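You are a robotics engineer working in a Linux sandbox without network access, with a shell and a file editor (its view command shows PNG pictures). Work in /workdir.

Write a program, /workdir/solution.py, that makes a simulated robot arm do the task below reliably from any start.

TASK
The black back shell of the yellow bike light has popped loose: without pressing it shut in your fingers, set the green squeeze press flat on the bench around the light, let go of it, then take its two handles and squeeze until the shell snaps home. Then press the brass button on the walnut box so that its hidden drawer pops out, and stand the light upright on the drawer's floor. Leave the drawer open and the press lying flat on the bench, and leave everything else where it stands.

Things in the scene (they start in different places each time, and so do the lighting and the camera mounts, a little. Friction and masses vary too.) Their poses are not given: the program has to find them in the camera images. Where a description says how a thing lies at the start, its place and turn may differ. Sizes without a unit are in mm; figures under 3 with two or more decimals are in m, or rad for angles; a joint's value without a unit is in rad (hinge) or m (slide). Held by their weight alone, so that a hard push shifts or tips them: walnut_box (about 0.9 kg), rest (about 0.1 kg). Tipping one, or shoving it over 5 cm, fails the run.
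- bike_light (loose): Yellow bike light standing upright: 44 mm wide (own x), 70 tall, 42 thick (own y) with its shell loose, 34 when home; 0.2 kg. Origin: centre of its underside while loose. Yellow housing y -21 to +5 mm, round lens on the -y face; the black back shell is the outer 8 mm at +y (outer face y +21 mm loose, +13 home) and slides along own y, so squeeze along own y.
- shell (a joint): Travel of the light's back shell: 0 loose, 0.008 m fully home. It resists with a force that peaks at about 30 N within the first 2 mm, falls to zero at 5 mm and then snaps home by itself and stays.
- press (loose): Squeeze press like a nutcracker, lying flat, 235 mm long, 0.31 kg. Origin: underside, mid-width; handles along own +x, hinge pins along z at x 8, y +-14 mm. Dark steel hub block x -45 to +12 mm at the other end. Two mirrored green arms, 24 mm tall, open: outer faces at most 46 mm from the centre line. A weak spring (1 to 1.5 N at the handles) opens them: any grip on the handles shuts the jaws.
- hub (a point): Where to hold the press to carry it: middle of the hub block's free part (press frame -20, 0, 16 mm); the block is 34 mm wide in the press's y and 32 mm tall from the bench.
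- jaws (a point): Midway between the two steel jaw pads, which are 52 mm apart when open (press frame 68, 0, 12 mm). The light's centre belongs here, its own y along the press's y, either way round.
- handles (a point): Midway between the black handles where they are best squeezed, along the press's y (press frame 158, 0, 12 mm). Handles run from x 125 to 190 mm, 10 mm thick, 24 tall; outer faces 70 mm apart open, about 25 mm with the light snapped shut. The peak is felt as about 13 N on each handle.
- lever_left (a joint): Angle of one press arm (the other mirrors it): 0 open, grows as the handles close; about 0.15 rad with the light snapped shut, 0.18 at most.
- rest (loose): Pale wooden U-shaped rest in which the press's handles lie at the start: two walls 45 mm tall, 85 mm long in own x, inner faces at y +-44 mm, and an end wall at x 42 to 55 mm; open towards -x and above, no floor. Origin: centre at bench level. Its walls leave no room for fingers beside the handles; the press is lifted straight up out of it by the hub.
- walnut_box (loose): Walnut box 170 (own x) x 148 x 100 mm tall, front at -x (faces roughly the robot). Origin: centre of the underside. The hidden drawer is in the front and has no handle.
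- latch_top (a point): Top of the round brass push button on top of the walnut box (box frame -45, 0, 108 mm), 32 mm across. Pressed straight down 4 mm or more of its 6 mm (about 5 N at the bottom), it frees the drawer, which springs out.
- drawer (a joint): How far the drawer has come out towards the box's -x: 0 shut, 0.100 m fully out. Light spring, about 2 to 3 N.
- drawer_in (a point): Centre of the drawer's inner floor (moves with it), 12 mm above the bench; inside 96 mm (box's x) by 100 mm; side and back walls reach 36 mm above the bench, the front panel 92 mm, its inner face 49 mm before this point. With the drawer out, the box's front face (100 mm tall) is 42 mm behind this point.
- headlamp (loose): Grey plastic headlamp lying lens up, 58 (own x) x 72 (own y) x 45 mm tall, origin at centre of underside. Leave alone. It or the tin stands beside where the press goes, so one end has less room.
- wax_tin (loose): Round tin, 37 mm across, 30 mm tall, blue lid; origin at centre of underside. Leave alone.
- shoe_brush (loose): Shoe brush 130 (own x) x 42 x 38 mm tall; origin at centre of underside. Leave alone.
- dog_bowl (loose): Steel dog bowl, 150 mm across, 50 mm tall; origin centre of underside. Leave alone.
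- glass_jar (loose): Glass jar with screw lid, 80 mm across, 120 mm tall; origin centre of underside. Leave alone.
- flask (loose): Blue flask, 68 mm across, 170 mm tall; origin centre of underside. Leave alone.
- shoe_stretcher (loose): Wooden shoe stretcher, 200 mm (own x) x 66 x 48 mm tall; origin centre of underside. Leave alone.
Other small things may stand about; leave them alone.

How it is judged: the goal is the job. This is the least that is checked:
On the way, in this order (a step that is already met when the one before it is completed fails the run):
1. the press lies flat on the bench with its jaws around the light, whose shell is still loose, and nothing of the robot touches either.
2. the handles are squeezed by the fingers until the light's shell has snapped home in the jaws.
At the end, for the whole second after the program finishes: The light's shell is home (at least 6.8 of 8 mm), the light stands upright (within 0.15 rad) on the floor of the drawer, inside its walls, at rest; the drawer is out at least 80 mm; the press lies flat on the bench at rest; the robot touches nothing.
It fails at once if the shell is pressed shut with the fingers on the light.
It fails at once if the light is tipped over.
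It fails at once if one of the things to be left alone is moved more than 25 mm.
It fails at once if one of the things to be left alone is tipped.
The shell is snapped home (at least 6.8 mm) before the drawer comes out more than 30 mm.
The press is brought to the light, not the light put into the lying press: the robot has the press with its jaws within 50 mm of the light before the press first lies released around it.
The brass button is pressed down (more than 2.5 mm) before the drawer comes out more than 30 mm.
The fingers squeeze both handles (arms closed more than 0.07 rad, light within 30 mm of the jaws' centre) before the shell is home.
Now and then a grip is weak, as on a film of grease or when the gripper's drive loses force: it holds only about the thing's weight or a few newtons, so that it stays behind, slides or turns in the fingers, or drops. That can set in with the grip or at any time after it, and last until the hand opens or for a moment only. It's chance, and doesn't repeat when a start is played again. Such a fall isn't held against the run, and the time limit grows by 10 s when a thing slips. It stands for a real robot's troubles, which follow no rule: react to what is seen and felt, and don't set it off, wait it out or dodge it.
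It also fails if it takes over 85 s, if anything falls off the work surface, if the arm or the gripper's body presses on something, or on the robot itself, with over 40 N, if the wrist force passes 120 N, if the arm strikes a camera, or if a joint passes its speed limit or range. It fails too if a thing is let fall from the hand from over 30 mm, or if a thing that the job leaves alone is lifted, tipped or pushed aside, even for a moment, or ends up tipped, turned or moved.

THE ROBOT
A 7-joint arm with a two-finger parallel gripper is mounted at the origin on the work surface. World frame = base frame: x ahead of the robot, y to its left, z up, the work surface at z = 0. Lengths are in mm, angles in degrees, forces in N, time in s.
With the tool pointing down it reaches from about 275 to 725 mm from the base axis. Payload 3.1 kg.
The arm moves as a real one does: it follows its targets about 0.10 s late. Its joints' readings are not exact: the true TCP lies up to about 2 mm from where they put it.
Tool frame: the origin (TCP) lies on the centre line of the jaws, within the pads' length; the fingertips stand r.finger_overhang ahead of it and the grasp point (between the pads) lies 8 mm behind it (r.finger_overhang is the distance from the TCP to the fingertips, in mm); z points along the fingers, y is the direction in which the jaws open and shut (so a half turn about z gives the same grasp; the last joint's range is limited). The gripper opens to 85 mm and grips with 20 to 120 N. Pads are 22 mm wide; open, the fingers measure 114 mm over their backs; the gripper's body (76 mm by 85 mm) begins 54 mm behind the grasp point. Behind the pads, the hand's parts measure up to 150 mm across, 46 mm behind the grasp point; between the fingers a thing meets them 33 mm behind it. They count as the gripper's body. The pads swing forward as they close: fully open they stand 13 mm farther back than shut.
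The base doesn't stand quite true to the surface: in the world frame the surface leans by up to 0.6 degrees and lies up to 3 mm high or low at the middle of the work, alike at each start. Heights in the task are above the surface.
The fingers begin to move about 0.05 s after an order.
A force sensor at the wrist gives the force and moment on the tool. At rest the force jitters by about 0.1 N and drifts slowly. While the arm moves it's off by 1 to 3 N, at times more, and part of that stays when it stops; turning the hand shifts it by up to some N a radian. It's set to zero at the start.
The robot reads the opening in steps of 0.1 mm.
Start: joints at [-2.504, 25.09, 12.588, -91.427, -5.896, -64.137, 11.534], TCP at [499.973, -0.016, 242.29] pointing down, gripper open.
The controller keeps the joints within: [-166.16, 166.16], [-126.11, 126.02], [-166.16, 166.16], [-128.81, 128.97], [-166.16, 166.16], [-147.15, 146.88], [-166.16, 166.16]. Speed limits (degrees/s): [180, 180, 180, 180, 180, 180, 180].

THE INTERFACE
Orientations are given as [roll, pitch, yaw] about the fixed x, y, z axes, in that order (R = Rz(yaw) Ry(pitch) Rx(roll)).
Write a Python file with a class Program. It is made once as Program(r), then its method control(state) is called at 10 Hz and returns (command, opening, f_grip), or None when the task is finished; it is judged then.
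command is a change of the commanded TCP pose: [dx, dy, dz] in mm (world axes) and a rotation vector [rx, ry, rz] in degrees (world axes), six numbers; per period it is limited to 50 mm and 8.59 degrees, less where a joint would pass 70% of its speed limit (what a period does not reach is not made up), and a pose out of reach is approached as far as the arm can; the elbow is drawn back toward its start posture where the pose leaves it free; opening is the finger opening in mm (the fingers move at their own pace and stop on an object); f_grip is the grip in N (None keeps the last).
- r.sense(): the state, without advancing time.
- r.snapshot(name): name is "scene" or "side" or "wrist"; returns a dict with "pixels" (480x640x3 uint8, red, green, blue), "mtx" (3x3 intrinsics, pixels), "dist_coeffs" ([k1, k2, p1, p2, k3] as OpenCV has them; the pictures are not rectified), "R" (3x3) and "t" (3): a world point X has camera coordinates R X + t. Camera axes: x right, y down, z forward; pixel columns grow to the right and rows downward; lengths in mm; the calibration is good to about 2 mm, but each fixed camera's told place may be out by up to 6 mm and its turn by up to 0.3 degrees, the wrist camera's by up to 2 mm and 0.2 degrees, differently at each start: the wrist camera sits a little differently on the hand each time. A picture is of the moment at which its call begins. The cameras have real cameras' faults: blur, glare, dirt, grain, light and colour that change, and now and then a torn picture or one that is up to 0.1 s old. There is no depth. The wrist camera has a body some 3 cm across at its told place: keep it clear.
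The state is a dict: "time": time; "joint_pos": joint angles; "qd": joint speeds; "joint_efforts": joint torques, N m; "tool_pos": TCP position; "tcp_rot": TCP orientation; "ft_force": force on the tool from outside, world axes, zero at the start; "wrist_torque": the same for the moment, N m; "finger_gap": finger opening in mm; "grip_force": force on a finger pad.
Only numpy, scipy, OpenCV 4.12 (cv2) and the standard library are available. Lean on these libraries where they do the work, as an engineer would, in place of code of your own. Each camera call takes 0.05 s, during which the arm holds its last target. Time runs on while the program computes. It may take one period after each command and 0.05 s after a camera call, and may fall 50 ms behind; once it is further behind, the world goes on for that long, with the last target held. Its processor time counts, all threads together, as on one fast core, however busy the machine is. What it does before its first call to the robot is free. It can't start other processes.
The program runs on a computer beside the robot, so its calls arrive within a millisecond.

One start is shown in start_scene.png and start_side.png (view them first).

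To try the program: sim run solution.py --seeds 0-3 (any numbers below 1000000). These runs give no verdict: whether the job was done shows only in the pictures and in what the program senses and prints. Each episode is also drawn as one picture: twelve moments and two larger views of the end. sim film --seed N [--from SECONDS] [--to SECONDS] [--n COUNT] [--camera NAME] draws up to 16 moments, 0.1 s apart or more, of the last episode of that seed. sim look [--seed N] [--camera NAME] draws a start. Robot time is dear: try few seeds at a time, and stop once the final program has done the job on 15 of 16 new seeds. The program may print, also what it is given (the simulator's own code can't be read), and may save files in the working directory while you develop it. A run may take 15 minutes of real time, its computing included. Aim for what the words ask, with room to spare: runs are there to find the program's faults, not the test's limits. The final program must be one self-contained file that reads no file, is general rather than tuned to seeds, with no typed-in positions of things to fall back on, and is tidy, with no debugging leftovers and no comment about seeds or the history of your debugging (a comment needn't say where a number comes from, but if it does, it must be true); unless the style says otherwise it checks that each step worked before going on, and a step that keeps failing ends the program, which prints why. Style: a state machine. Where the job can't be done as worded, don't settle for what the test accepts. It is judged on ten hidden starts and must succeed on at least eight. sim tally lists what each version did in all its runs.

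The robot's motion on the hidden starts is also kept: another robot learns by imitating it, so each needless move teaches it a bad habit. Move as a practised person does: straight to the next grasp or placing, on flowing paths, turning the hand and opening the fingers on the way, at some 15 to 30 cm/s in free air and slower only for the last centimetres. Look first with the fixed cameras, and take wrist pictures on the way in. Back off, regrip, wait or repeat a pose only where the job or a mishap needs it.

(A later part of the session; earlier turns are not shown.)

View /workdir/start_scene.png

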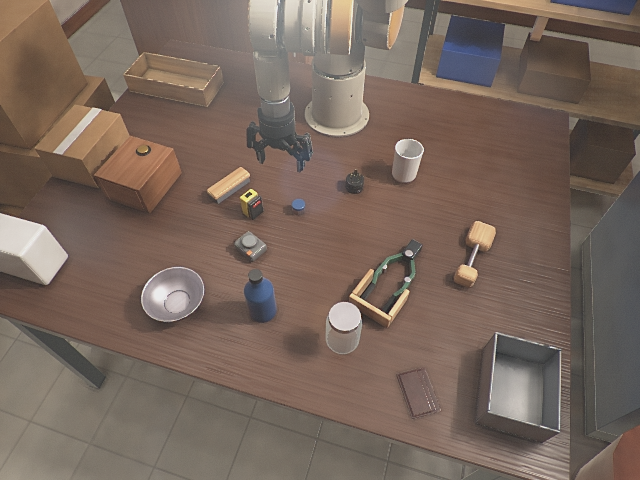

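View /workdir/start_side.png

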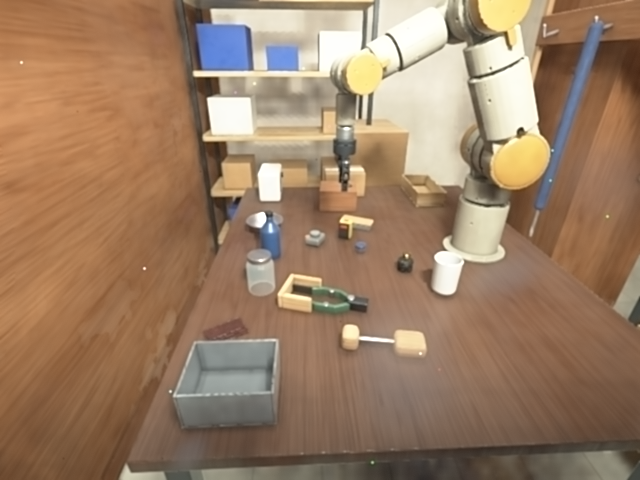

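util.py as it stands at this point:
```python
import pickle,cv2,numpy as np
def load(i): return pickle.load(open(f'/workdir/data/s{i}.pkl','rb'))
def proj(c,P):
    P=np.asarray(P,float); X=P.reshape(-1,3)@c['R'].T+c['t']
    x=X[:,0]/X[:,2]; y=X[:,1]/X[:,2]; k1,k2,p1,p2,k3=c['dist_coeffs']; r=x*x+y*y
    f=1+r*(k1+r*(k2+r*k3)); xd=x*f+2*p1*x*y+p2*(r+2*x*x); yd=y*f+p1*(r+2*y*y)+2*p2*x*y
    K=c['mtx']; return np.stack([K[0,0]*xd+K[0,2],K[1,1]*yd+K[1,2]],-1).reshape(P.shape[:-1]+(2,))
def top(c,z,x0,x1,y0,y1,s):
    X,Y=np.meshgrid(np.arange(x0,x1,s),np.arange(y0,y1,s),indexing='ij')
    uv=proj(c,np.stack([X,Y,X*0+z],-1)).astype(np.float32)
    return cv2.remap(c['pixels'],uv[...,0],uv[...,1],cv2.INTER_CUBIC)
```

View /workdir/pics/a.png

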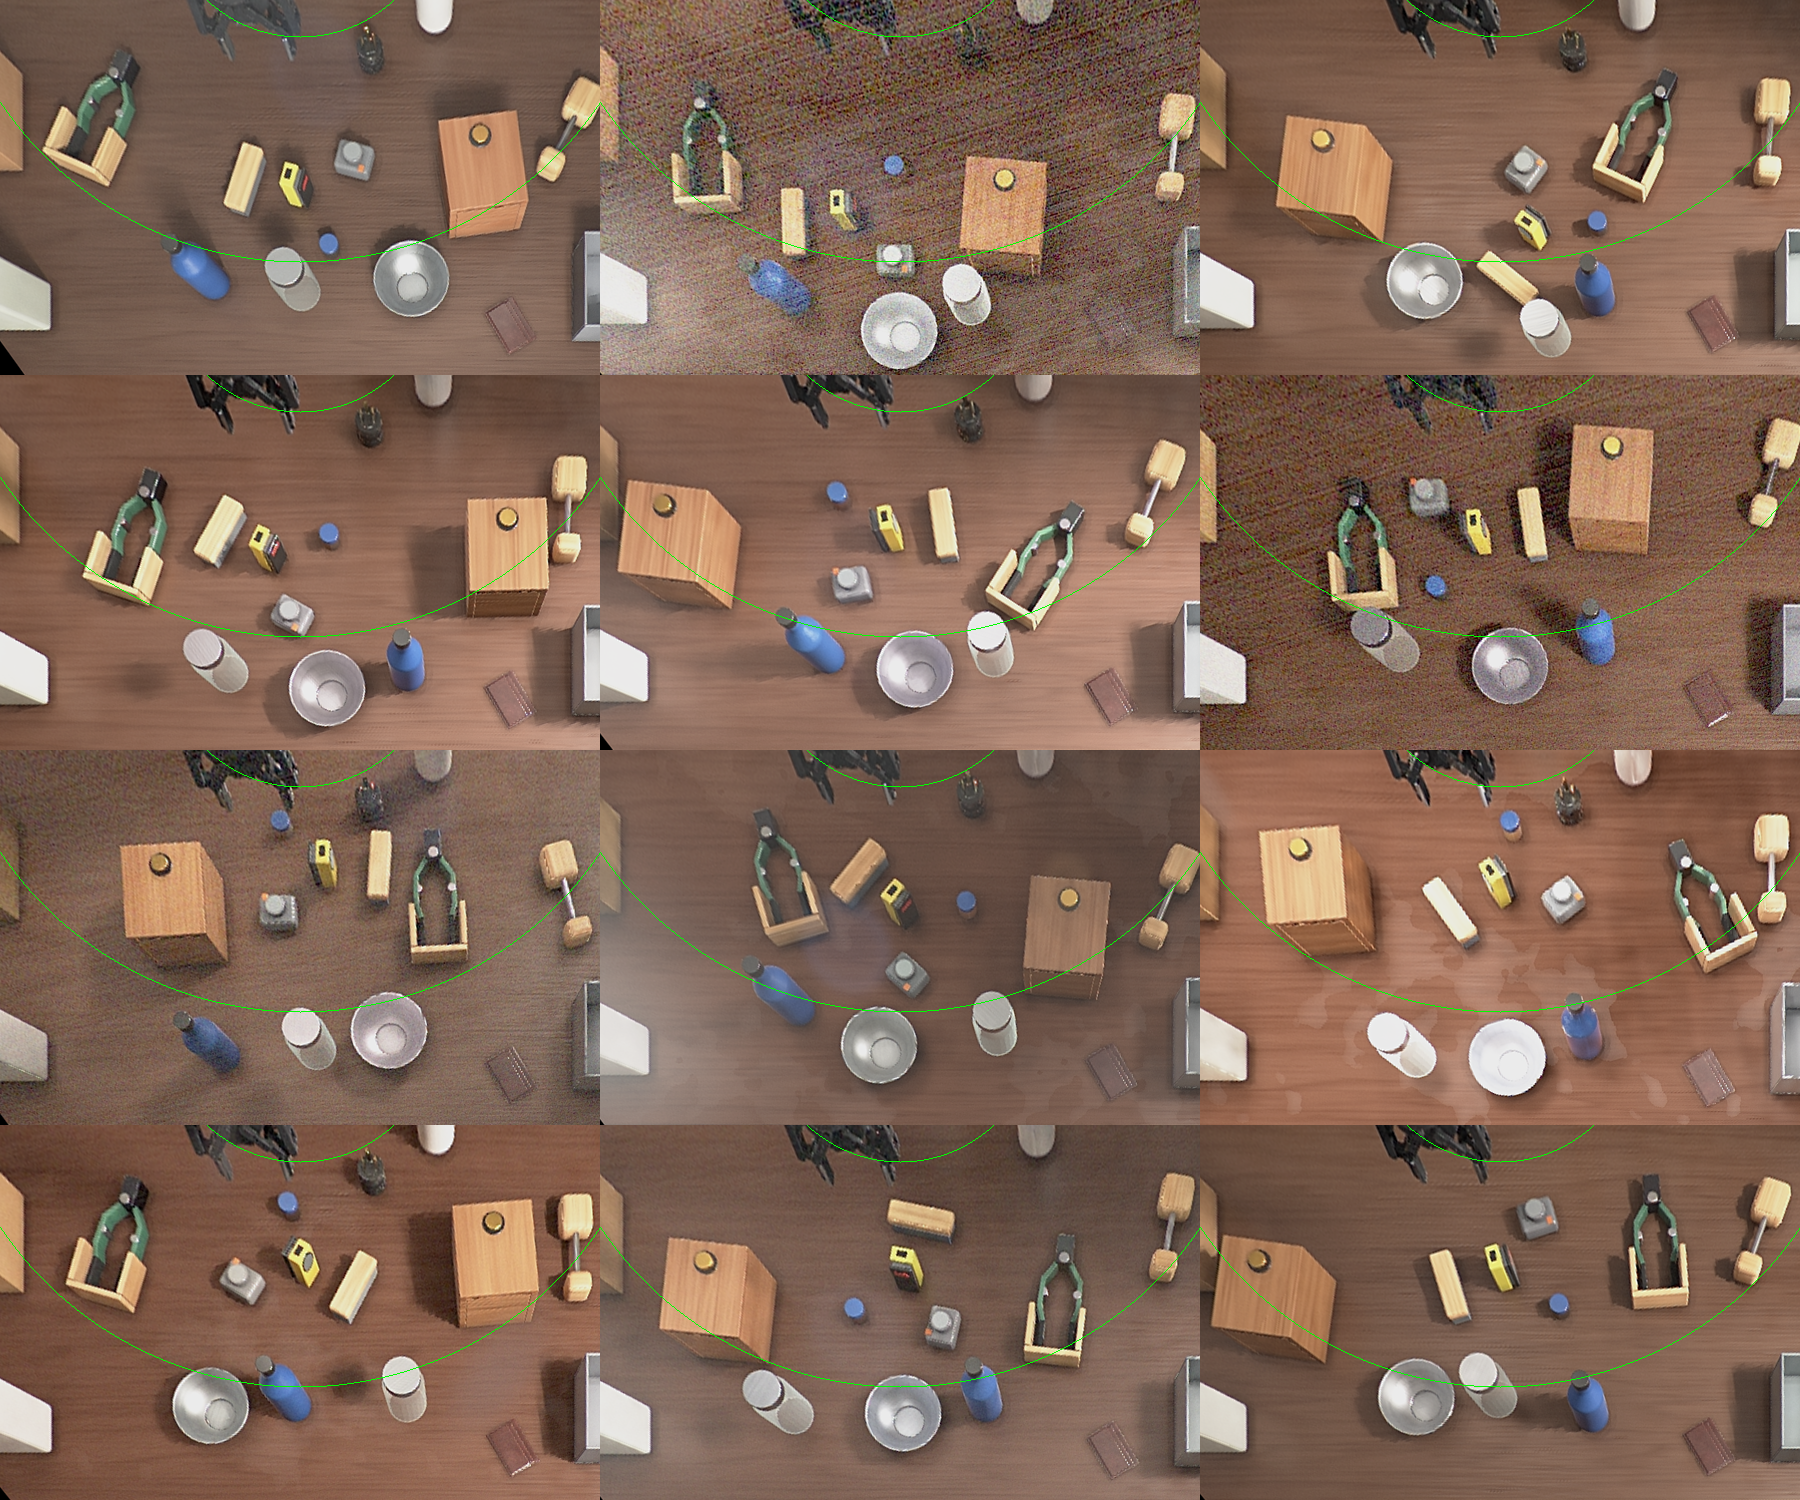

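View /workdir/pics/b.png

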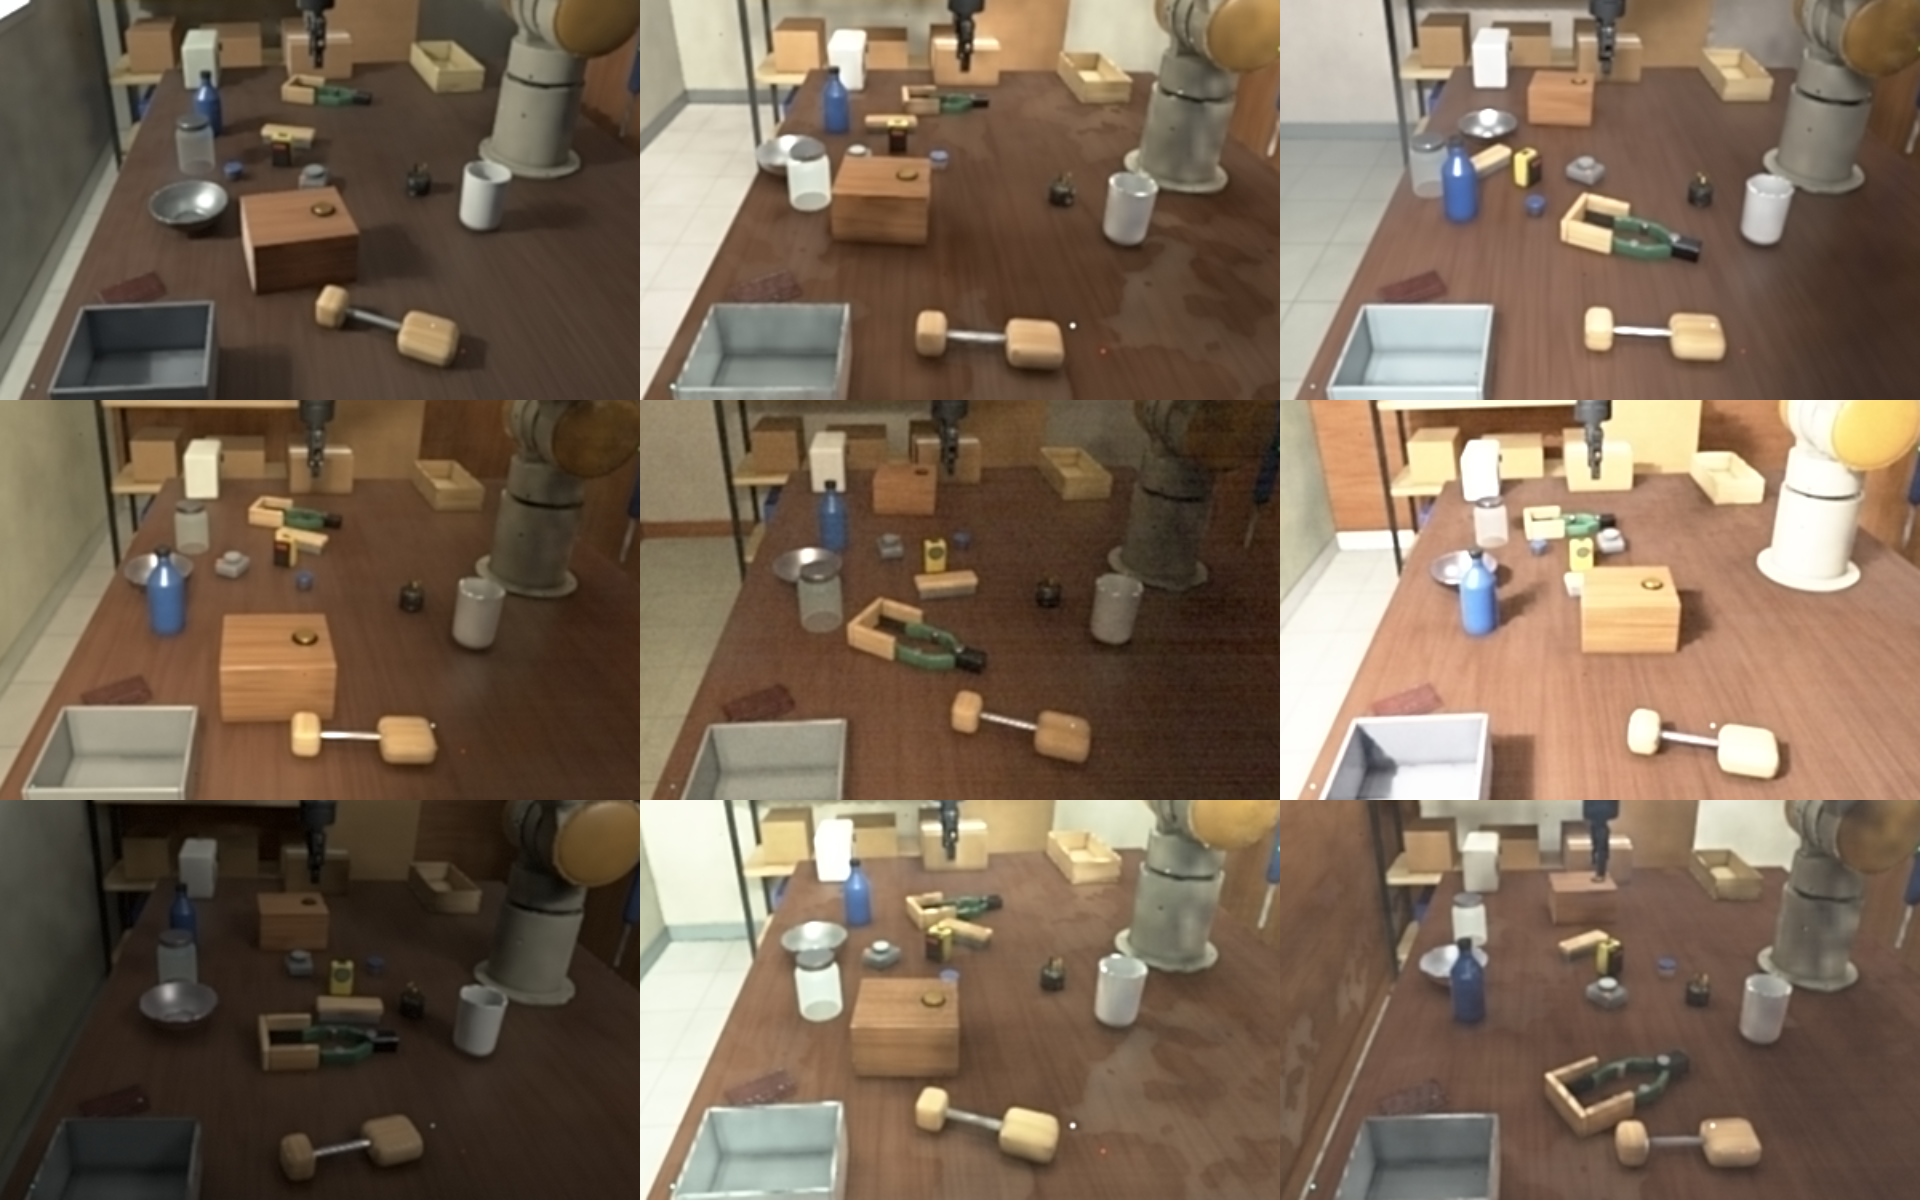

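```bash
cd /workdir; cat > ex1.py <<'E'
import numpy as np, pickle
from scipy.spatial.transform import Rotation as Ro
class Program:
    def __init__(s, r):
        s.r=r; s.g=s.run(); s.p=np.array([499.973,-0.016,242.29]); s.yaw=0; s.log=[]; s.pics=[]
    def go(s,p,yaw,snap=True):
        p=np.array(p,float); d=p-s.p; dy=yaw-s.yaw
        n=int(max(np.linalg.norm(d)/18,abs(dy)/5,4))
        u=np.linspace(0,1,n+1); u=np.diff(u*u*(3-2*u))
        for k in u: yield np.r_[d*k,0,0,dy*k]
        s.p=p; s.yaw=yaw
        for k in range(4): yield np.zeros(6)
        if snap: s.pics.append(dict(s.r.snapshot('wrist'),st=s.st)); print(p,yaw,s.st['tool_pos'].round(2),s.st['tcp_rot'].round(2),s.st['joint_pos'].round(1),s.st['ft_force'].round(1))
    def run(s):
        yield from s.go([560,-10,150],0)
        yield from s.go([540,-10,100],-15)
        yield from s.go([510,-60,100],60)
        yield from s.go([400,-380,200],-25)
        yield from s.go([400,-380,100],-25)
        yield from s.go([350,-360,70],-25)
        yield from s.go([500,0,220],0,False)
        yield from s.go([540,355,230],10)
        yield from s.go([480,350,160],10)
        yield from s.go([600,0,220],0,False)
        yield from s.go([780,0,220],0)
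        pickle.dump((s.pics,s.log),open('/workdir/data/ex1.pkl','wb'))
    def control(s, st):
        s.st=st; s.log.append(st)
        c=next(s.g,None)
        return None if c is None else (c,85,40)
E
sim run ex1.py --seeds 1; python3 - <<'E'
from util import *
P,L=pickle.load(open('data/ex1.pkl','rb'))
ims=[p['pixels'][:,:,::-1] for p in P]
cv2.imwrite('pics/a.png',np.vstack([np.hstack(ims[i:i+3]) for i in range(0,9,3)]))
E
```

View /workdir/pics/a.png

```text
seed 1: ran (19.15 s)
  peaks (forces smoothed over 0.04 s; joint_speed as a share of its limit): {'wrist_N': 2.6, 'joint_speed': 0.71}
  printed:
    [560. -10. 150.] 0 [560.08  -9.64 150.3 ] [ 1.8e+02 -0.0e+00  3.0e-02] [ -4.2  38.1  14.1 -86.4 -10.3 -56.7  12.7] [-0.   0.1  0.4]
    [540. -10. 100.] -15 [541.   -11.76 100.87] [ 1.7999e+02 -1.3000e-01 -1.5150e+01] [ -1.3  41.3   9.1 -91.2  -8.1 -48.   26.2] [-0.7 -0.3  0.3]
    [510. -60. 100.] 60 [509.28 -60.81  99.89] [-1.7997e+02  5.0000e-02  5.9970e+01] [ -15.7   35.7   21.4 -103.3  -17.8  -44.4  -45. ] [ 1.5  3.1 -0.3]
    [ 400. -380.  200.] -25 [ 400.72 -379.9   198.98] [-1.7994e+02  6.0000e-02 -2.5020e+01] [-41.4  36.2   5.8 -80.8  -3.8 -63.2  -9.9] [-1.2 -0.5 -0.2]
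    [ 400. -380.  100.] -25 [ 399.8  -379.84   99.46] [-1.7998e+02  9.0000e-02 -2.5000e+01] [-42.2  43.3   7.  -87.5  -6.3 -49.6  -8. ] [-1.2 -0.7  0.2]
    [ 350. -360.   70.] -25 [ 350.1  -360.88   70.33] [ 1.7995e+02 -5.0000e-02 -2.4990e+01] [-43.1  41.8   5.2 -98.7  -5.5 -39.7 -10.1] [-0.9 -0.7  0.1]
    [540. 355. 230.] 10 [540.32 354.88 229.94] [ 1.7994e+02 -4.0000e-02  9.9600e+00] [ 24.1  42.5  28.4 -62.6 -19.2 -79.1  39.7] [ 0.5 -0.1  0.1]
    [480. 350. 160.] 10 [480.19 349.24 159.53] [1.7993e+02 8.0000e-02 9.8900e+00] [ 29.1  40.1  20.7 -80.5 -14.9 -62.2  42.4] [ 0.4  0.4 -0.2]
    [780.   0. 220.] 0 [745.29   8.99 202.96] [179.14   1.25   3.06] [ -15.9   65.6   85.6  -31.5  -73.6 -109.8   14.2] [0.1 0.8 0.1]
seed 1 drawn, picture: /workdir/pics/film_25_1.png
1 run
```

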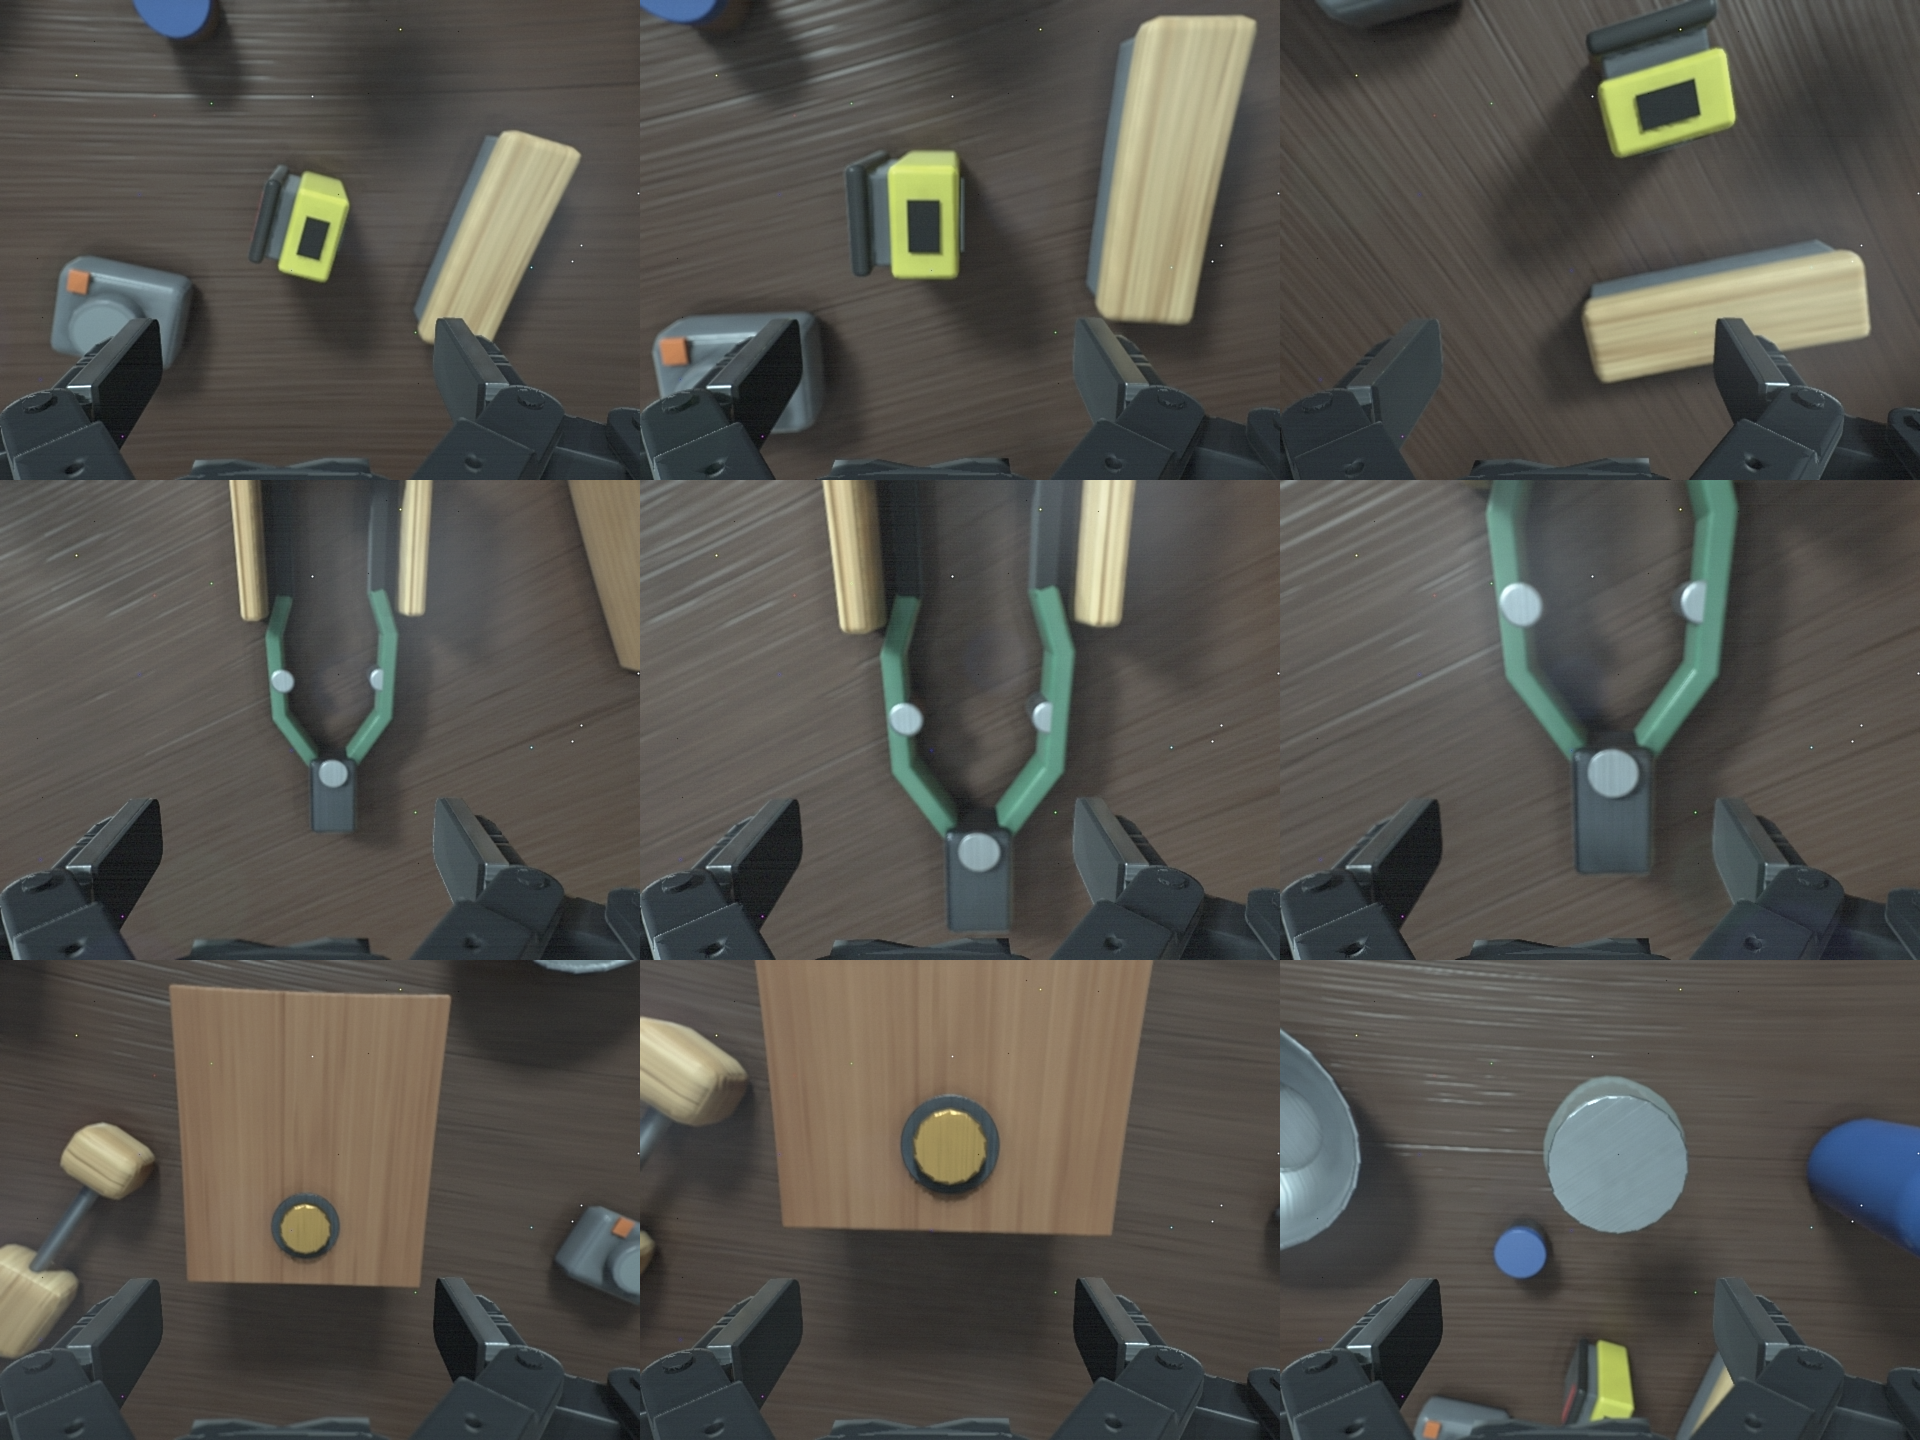

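```bash
cd /workdir; cat >> util.py <<'E'
def local(c,pose,z,x0,x1,y0,y1,s,grid=10):
    X,Y=np.meshgrid(np.arange(x0,x1,s),np.arange(y0,y1,s),indexing='xy')
    a=np.radians(pose[2]); W=np.stack([pose[0]+X*np.cos(a)-Y*np.sin(a),pose[1]+X*np.sin(a)+Y*np.cos(a),X*0+z],-1)
    uv=proj(c,W).astype(np.float32)
    im=cv2.remap(c['pixels'],uv[...,0],uv[...,1],cv2.INTER_CUBIC)[:,:,::-1].copy()
    if grid:
        o=im.copy()
        for x in range(int(np.ceil(x0/grid))*grid,x1,grid):
            u=int(round((x-x0)/s)); cv2.line(o,(u,0),(u,9999),(0,0,255) if x==0 else (255,255,255),1); cv2.putText(im,str(x),(u+2,10),0,.35,(0,255,255))
        for y in range(int(np.ceil(y0/grid))*grid,y1,grid):
            u=int(round((y-y0)/s)); cv2.line(o,(0,u),(9999,u),(0,0,255) if y==0 else (255,255,255),1); cv2.putText(im,str(y),(2,u-2),0,.35,(0,255,255))
        im=cv2.addWeighted(im,.75,o,.25,0)
    return im
def unproj(c,uv,z):
    n=cv2.undistortPoints(np.array(uv,float).reshape(-1,1,2),c['mtx'],np.array(c['dist_coeffs'])).reshape(-1,2)
    d=np.c_[n,np.ones(len(n))]@c['R']; o=-c['R'].T@c['t']
    return o+d*((z-o[2])/d[:,2])[:,None]
E
python3 - <<'E'
from util import *
from scipy.spatial.transform import Rotation as Ro
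from scipy.optimize import least_squares
np.set_printoptions(precision=2,suppress=True)
P,L=pickle.load(open('data/ex1.pkl','rb'))
def fk(q,d,sg):
    R=np.eye(3);p=np.zeros(3)
    for i,a in enumerate(np.radians(q)*sg):
        R=R@Ro.from_euler('zy'[i%2],a).as_matrix()
        if i%2==0: p=p+R[:,2]*d[i//2]
    return p,R
import itertools
best=[]
for s in itertools.product([1,-1],repeat=3):
    sg=np.array([1,1,1,s[0],s[1],s[2],1])
    r=least_squares(lambda d:np.concatenate([fk(l['joint_pos'],d,sg)[0]-l['tool_pos'] for l in L[::4]]),[340,400,400,300]); print(s,r.x,np.abs(r.fun).max())
for k,(a,b) in {3:((332,773-480),((282+383)/2,680-480)),4:((979-640,852-480),((905+1050)/2-640,718-480)),5:((1612-1280,773-480),((1520+1700)/2-1280,603-480))}.items():
    print(unproj(P[k],a,34),unproj(P[k],b,24))
for k,a in {0:(313,238),1:(924-640,226),2:(1668-1280,105)}.items(): print(unproj(P[k],a,71))
for k,a in {6:(305,1228-960),7:(950-640,1146-960)}.items(): print(unproj(P[k],a,108))
print(unproj(P[6],[(170,25),(450,35),(420,327),(188,320)],100))
print(np.array([l['joint_pos'] for l in L[-22:]]))
print(np.array([l['tool_pos'] for l in L[-22:]]))
for p in P:
    st=p['st'];R=Ro.from_euler('xyz',st['tcp_rot'],degrees=True).as_matrix(); print(R.T@(-p['R'].T@p['t']-st['tool_pos']))
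E
```

```text
(1, 1, 1) [-681.86 1310.08 -154.53  374.7 ] 162.9210737499596
(1, 1, -1) [-439.07  871.96  -39.07  -76.71] 227.20721946589686
(1, -1, 1) [-493.24  646.77   95.77 -255.36] 225.7186563288089
(1, -1, -1) [-442.93  798.53  -84.84   30.08] 327.28323461884287
(-1, 1, 1) [-128.54  562.14  284.53  -19.54] 66.94929827907735
(-1, 1, -1) [-1232.96   561.74   266.88 -1088.06] 66.89176261607147
(-1, -1, 1) [-140.27  551.59  265.38    8.79] 77.5787583239017
(-1, -1, -1) [-99.12 441.75 346.88 -99.26] 72.37653668125341
[[ 346.11 -369.15   34.  ]] [[ 404.79 -396.73   24.  ]]
[[ 344.45 -369.95   34.  ]] [[ 404.24 -396.83   24.  ]]
[[ 345.23 -369.69   34.  ]] [[ 404.99 -396.49   24.  ]]
[[570.35 -11.4   71.  ]]
[[570.76 -11.43  71.  ]]
[[569.1  -13.66  71.  ]]
[[519.96 355.07 108.  ]]
[[519.77 354.95 108.  ]]
[[635.87 444.28 100.  ]
 [656.54 301.51 100.  ]
 [490.98 276.8  100.  ]
 [470.88 421.31 100.  ]]
[[  -1.16   36.55   16.61  -76.01  -10.5   -68.5    15.61]
 [  -2.69   37.04   16.95  -74.66  -10.84  -69.51   14.57]
 [  -3.81   37.57   17.32  -73.53  -11.11  -70.3    13.83]
 [  -4.5    37.92   17.59  -72.85  -11.32  -70.8    13.4 ]
 [  -4.76   38.04   17.76  -72.61  -11.44  -71.01   13.26]
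 [  -4.76   38.04   17.89  -72.6   -11.51  -71.06   13.26]
 [  -4.77   38.04   17.98  -72.6   -11.57  -71.07   13.26]
 [  -4.85   38.04   18.06  -72.6   -11.63  -71.08   13.26]
 [  -4.94   38.08   18.19  -72.51  -11.76  -71.24   13.3 ]
 [  -5.12   38.75   18.76  -71.15  -12.28  -72.1    13.46]
 [  -5.46   40.52   20.02  -67.72  -13.47  -74.03   13.68]
 [  -5.86   43.3    22.02  -62.33  -15.4   -77.09   13.92]
 [  -6.17   47.01   24.87  -54.98  -18.25  -81.39   14.01]
 [  -6.2    51.66   29.    -45.3   -22.57  -87.21   13.77]
 [  -6.31   56.81   35.84  -34.33  -29.85  -93.99   12.99]
 [  -7.59   59.59   47.68  -29.68  -40.7   -98.93   12.84]
 [ -10.02   61.32   60.38  -29.29  -51.67 -102.74   13.02]
 [ -12.58   63.32   72.88  -29.19  -63.02 -106.46   13.11]
 [ -14.54   65.37   83.43  -29.32  -72.28 -109.42   13.15]
 [ -15.78   65.61   85.54  -30.8   -73.41 -109.76   13.95]
 [ -15.96   65.65   85.53  -31.36  -73.61 -109.84   14.16]
 [ -15.89   65.55   85.55  -31.53  -73.61 -109.83   14.21]]
[[587.31  33.1  216.92]
 [592.58  18.06 219.3 ]
 [596.68   8.1  219.91]
 [598.97   1.86 220.  ]
 [599.78  -0.04 220.05]
 [599.91   0.73 220.08]
 [600.06   1.13 220.05]
 [600.27   0.75 220.09]
 [600.37   0.2  220.22]
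 [605.83   0.09 220.78]
 [619.98   0.1  221.08]
 [640.41   0.11 220.9 ]
 [665.08  -0.04 220.65]
 [692.05  -0.49 220.86]
 [717.34  -4.39 219.42]
 [730.92   3.49 214.63]
 [736.62   9.94 208.93]
 [742.09   8.95 206.17]
 [745.66  10.96 203.21]
 [746.06   9.16 202.85]
 [745.15   7.36 201.89]
 [745.29   8.99 202.96]]
[  68.88    5.37 -132.29]
[  68.89    5.39 -132.28]
[  68.9     5.37 -132.29]
[  68.89    5.37 -132.31]
[  68.88    5.37 -132.28]
[  68.9     5.38 -132.3 ]
[  68.89    5.37 -132.29]
[  68.89    5.36 -132.29]
[  68.89    5.36 -132.29]
```

```bash
cd /workdir; python3 - <<'E'
from util import *
from scipy.spatial.transform import Rotation as Ro
from scipy.optimize import least_squares
np.set_printoptions(precision=2,suppress=True,linewidth=200)
P,L=pickle.load(open('data/ex1.pkl','rb'))
import itertools
def fk(q,d,sg):
    R=np.eye(3);p=np.zeros(3)
    d=d.reshape(-1,3)
    p=d[0].copy()
    for i,a in enumerate(np.radians(q)*sg):
        R=R@Ro.from_euler('zy'[i%2],a).as_matrix()
        p=p+R@d[i+1]
    return p,R
for s in itertools.product([1,-1],repeat=6):
    sg=np.r_[1,s]
    Rs=[fk(l['joint_pos'],np.zeros(24),sg)[1].T@Ro.from_euler('xyz',l['tcp_rot'],degrees=True).as_matrix() for l in L[::10]]
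    e=np.std(Rs,0).max()
    if e<.02:
        r=least_squares(lambda d:np.r_[np.concatenate([fk(l['joint_pos'],d,sg)[0]-l['tool_pos'] for l in L[::4]]),d*1e-4],np.zeros(24)); print(sg,e,np.mean(Rs,0),r.x.reshape(-1,3),np.abs(r.fun).max())
pp=(345.2-0,-369.7,-24.3)
a=np.vstack([local(P[5],pp,24,-60,130,-55,55,.15),local(P[4],pp,24,-60,130,-55,55,.15)]);cv2.imwrite('pics/a.png',a)
a=np.hstack([local(P[1],(570.7,-11.4,-15.5),70,-35,35,-25,40,.12,5),local(P[2],(569.1,-13.6,-15.5),70,-35,35,-25,40,.12,5),local(P[7],(519.8,355,8.5),101,-35,35,-32,33,.12,5)[:542]]);cv2.imwrite('pics/b.png',a)
E
```

View /workdir/pics/a.png

View /workdir/pics/b.png

```text
[ 1  1  1 -1  1 -1  1] 2.842594954928449e-16 [[-1. -0. -0.]
 [ 0. -1.  0.]
 [-0.  0.  1.]] [[  0.     0.   182.98]
 [ -0.    59.7  182.98]
 [  0.    59.7  208.34]
 [ -0.   -49.66 208.35]
 [  0.   -49.67 163.39]
 [ -0.   -37.01 163.39]
 [ -0.   -37.01 174.65]
 [  0.    -0.   174.65]] 0.02083450774335012
[ 1 -1  1  1  1  1  1] 0.009729384176300175 [[-1. -0.  0.]
 [ 0. -1. -0.]
 [ 0. -0.  1.]] [[ -17.31   40.43 -356.78]
 [ 546.47  474.81 -360.31]
 [-195.93 -458.14   19.48]
 [ -99.21   81.82 -111.56]
 [ 208.78  -59.84   36.95]
 [  44.84 -120.39  105.42]
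 [-443.86   13.87 -467.48]
 [   3.26   -5.79 -531.58]] 40.11327838957652
```

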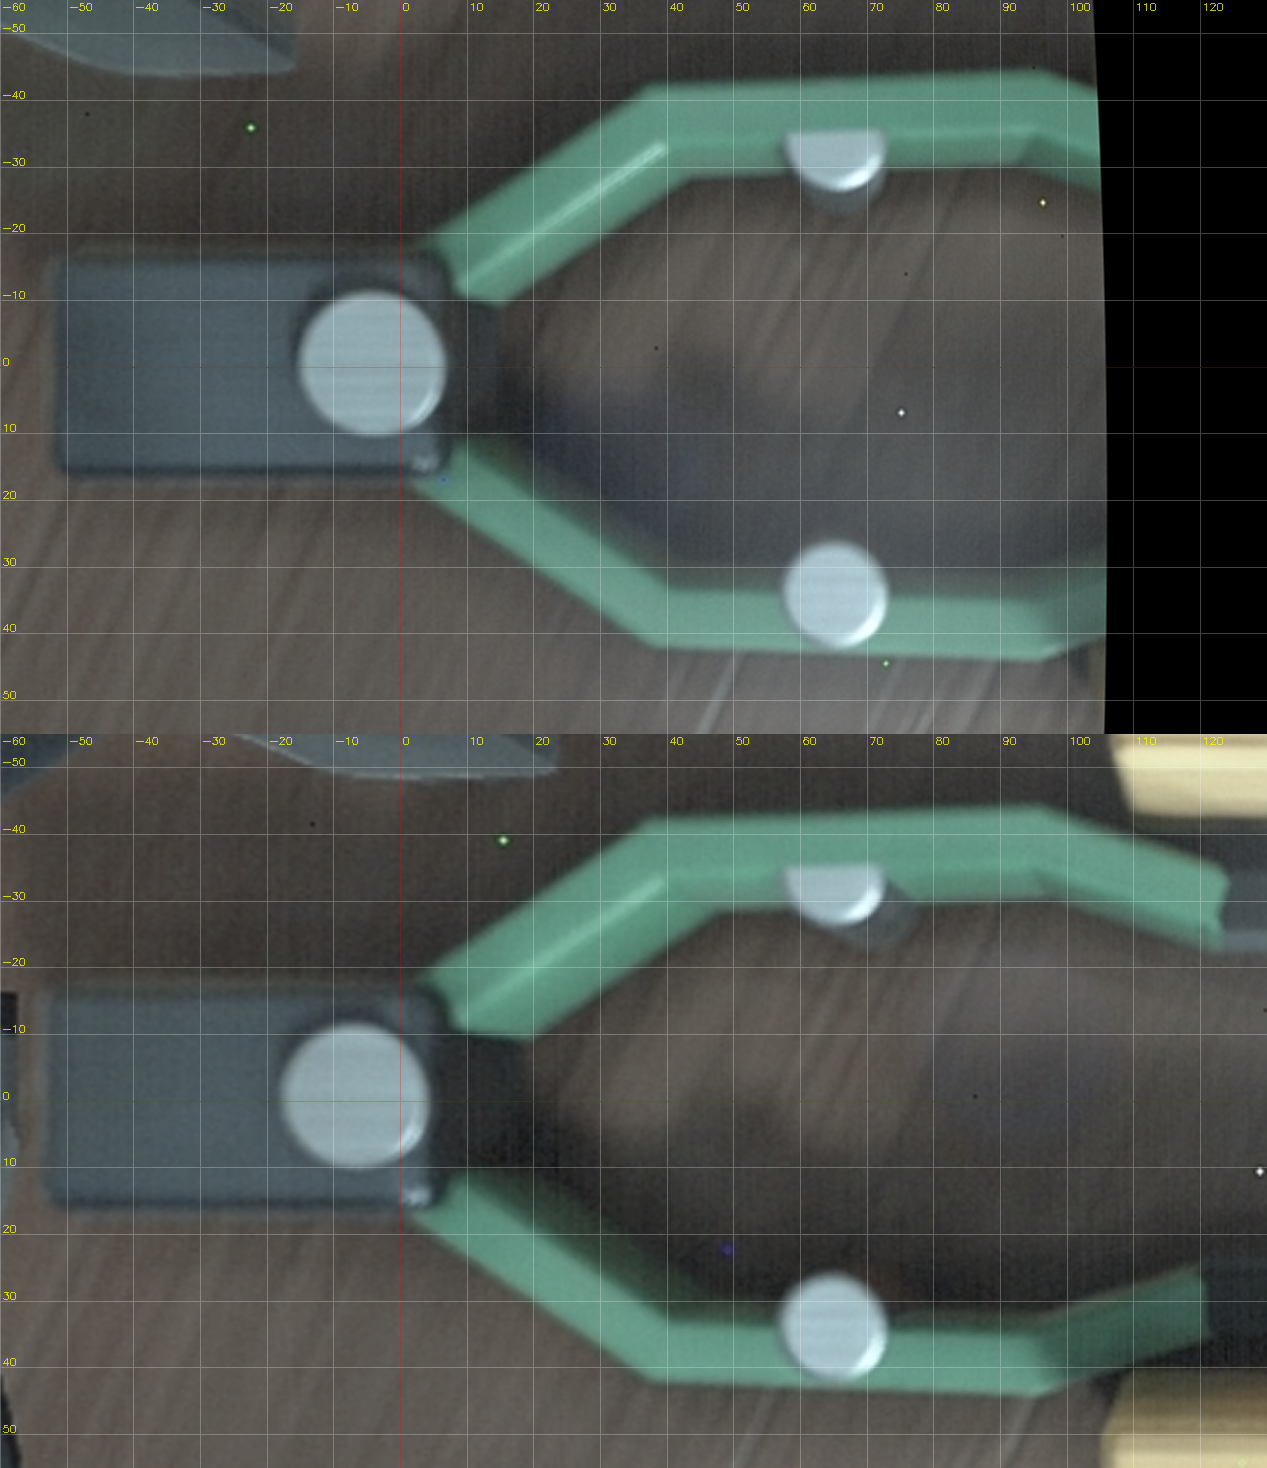

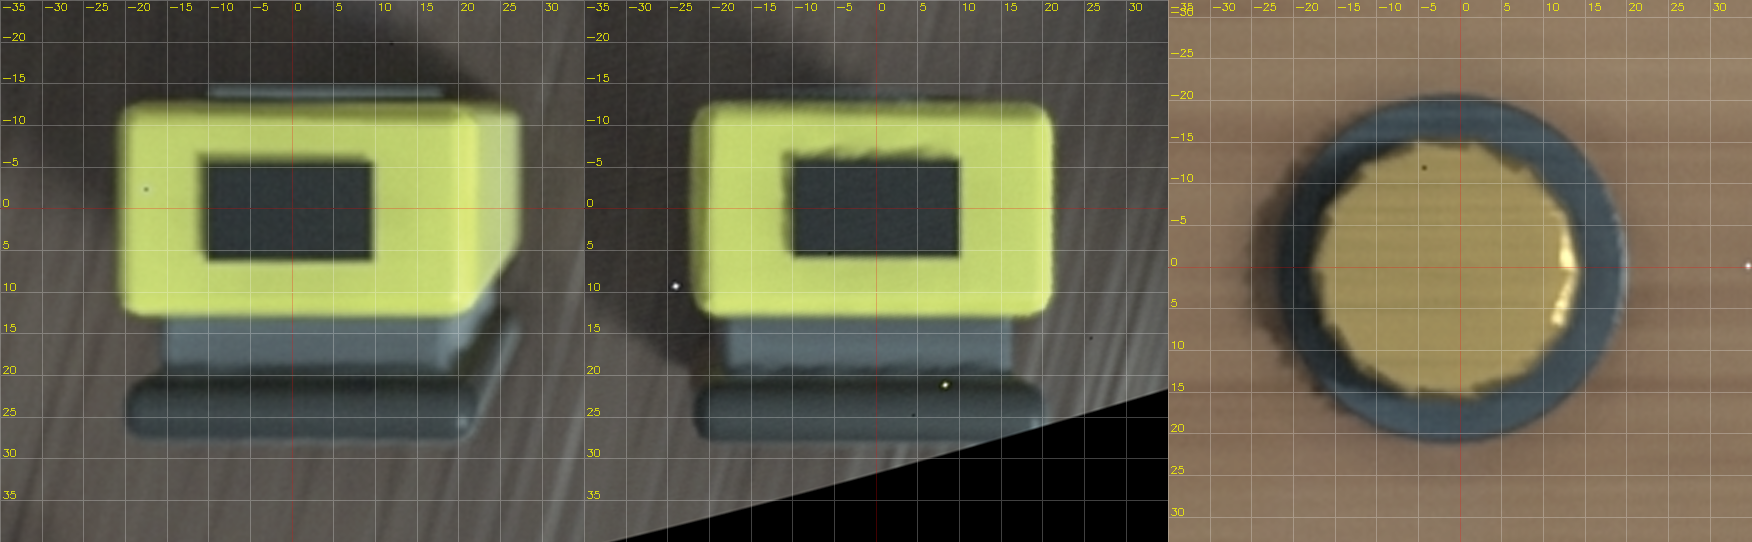

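```bash
cd /workdir; python3 - <<'E'
from util import *
ims=[]
for i,(u,v) in {13:(293,207),15:(236,217),9:(293,212),3:(267,226),10:(296,207),20:(311,217)}.items():
    ims.append(cv2.resize(load(i)['scene']['pixels'][v-25:v+25,u-25:u+25,::-1],None,fx=6,fy=6,interpolation=cv2.INTER_CUBIC))
a=np.hstack(ims)
ims=[]
for i,(u,v) in {13:(326,285),15:(495,150),8:(310,255),10:(297,215),1:(320,150),9:(310,230)}.items():
    ims.append(cv2.resize(load(i)['wrist']['pixels'][v-75:v+75,u-75:u+75,::-1],None,fx=2,fy=2,interpolation=cv2.INTER_CUBIC))
b=np.hstack(ims)
c=cv2.resize(load(2)['scene']['pixels'][150:390,110:470,::-1],None,fx=5,fy=5,interpolation=cv2.INTER_CUBIC)
cv2.imwrite('pics/a.png',np.vstack([a,b,c]))
E
```

View /workdir/pics/a.png

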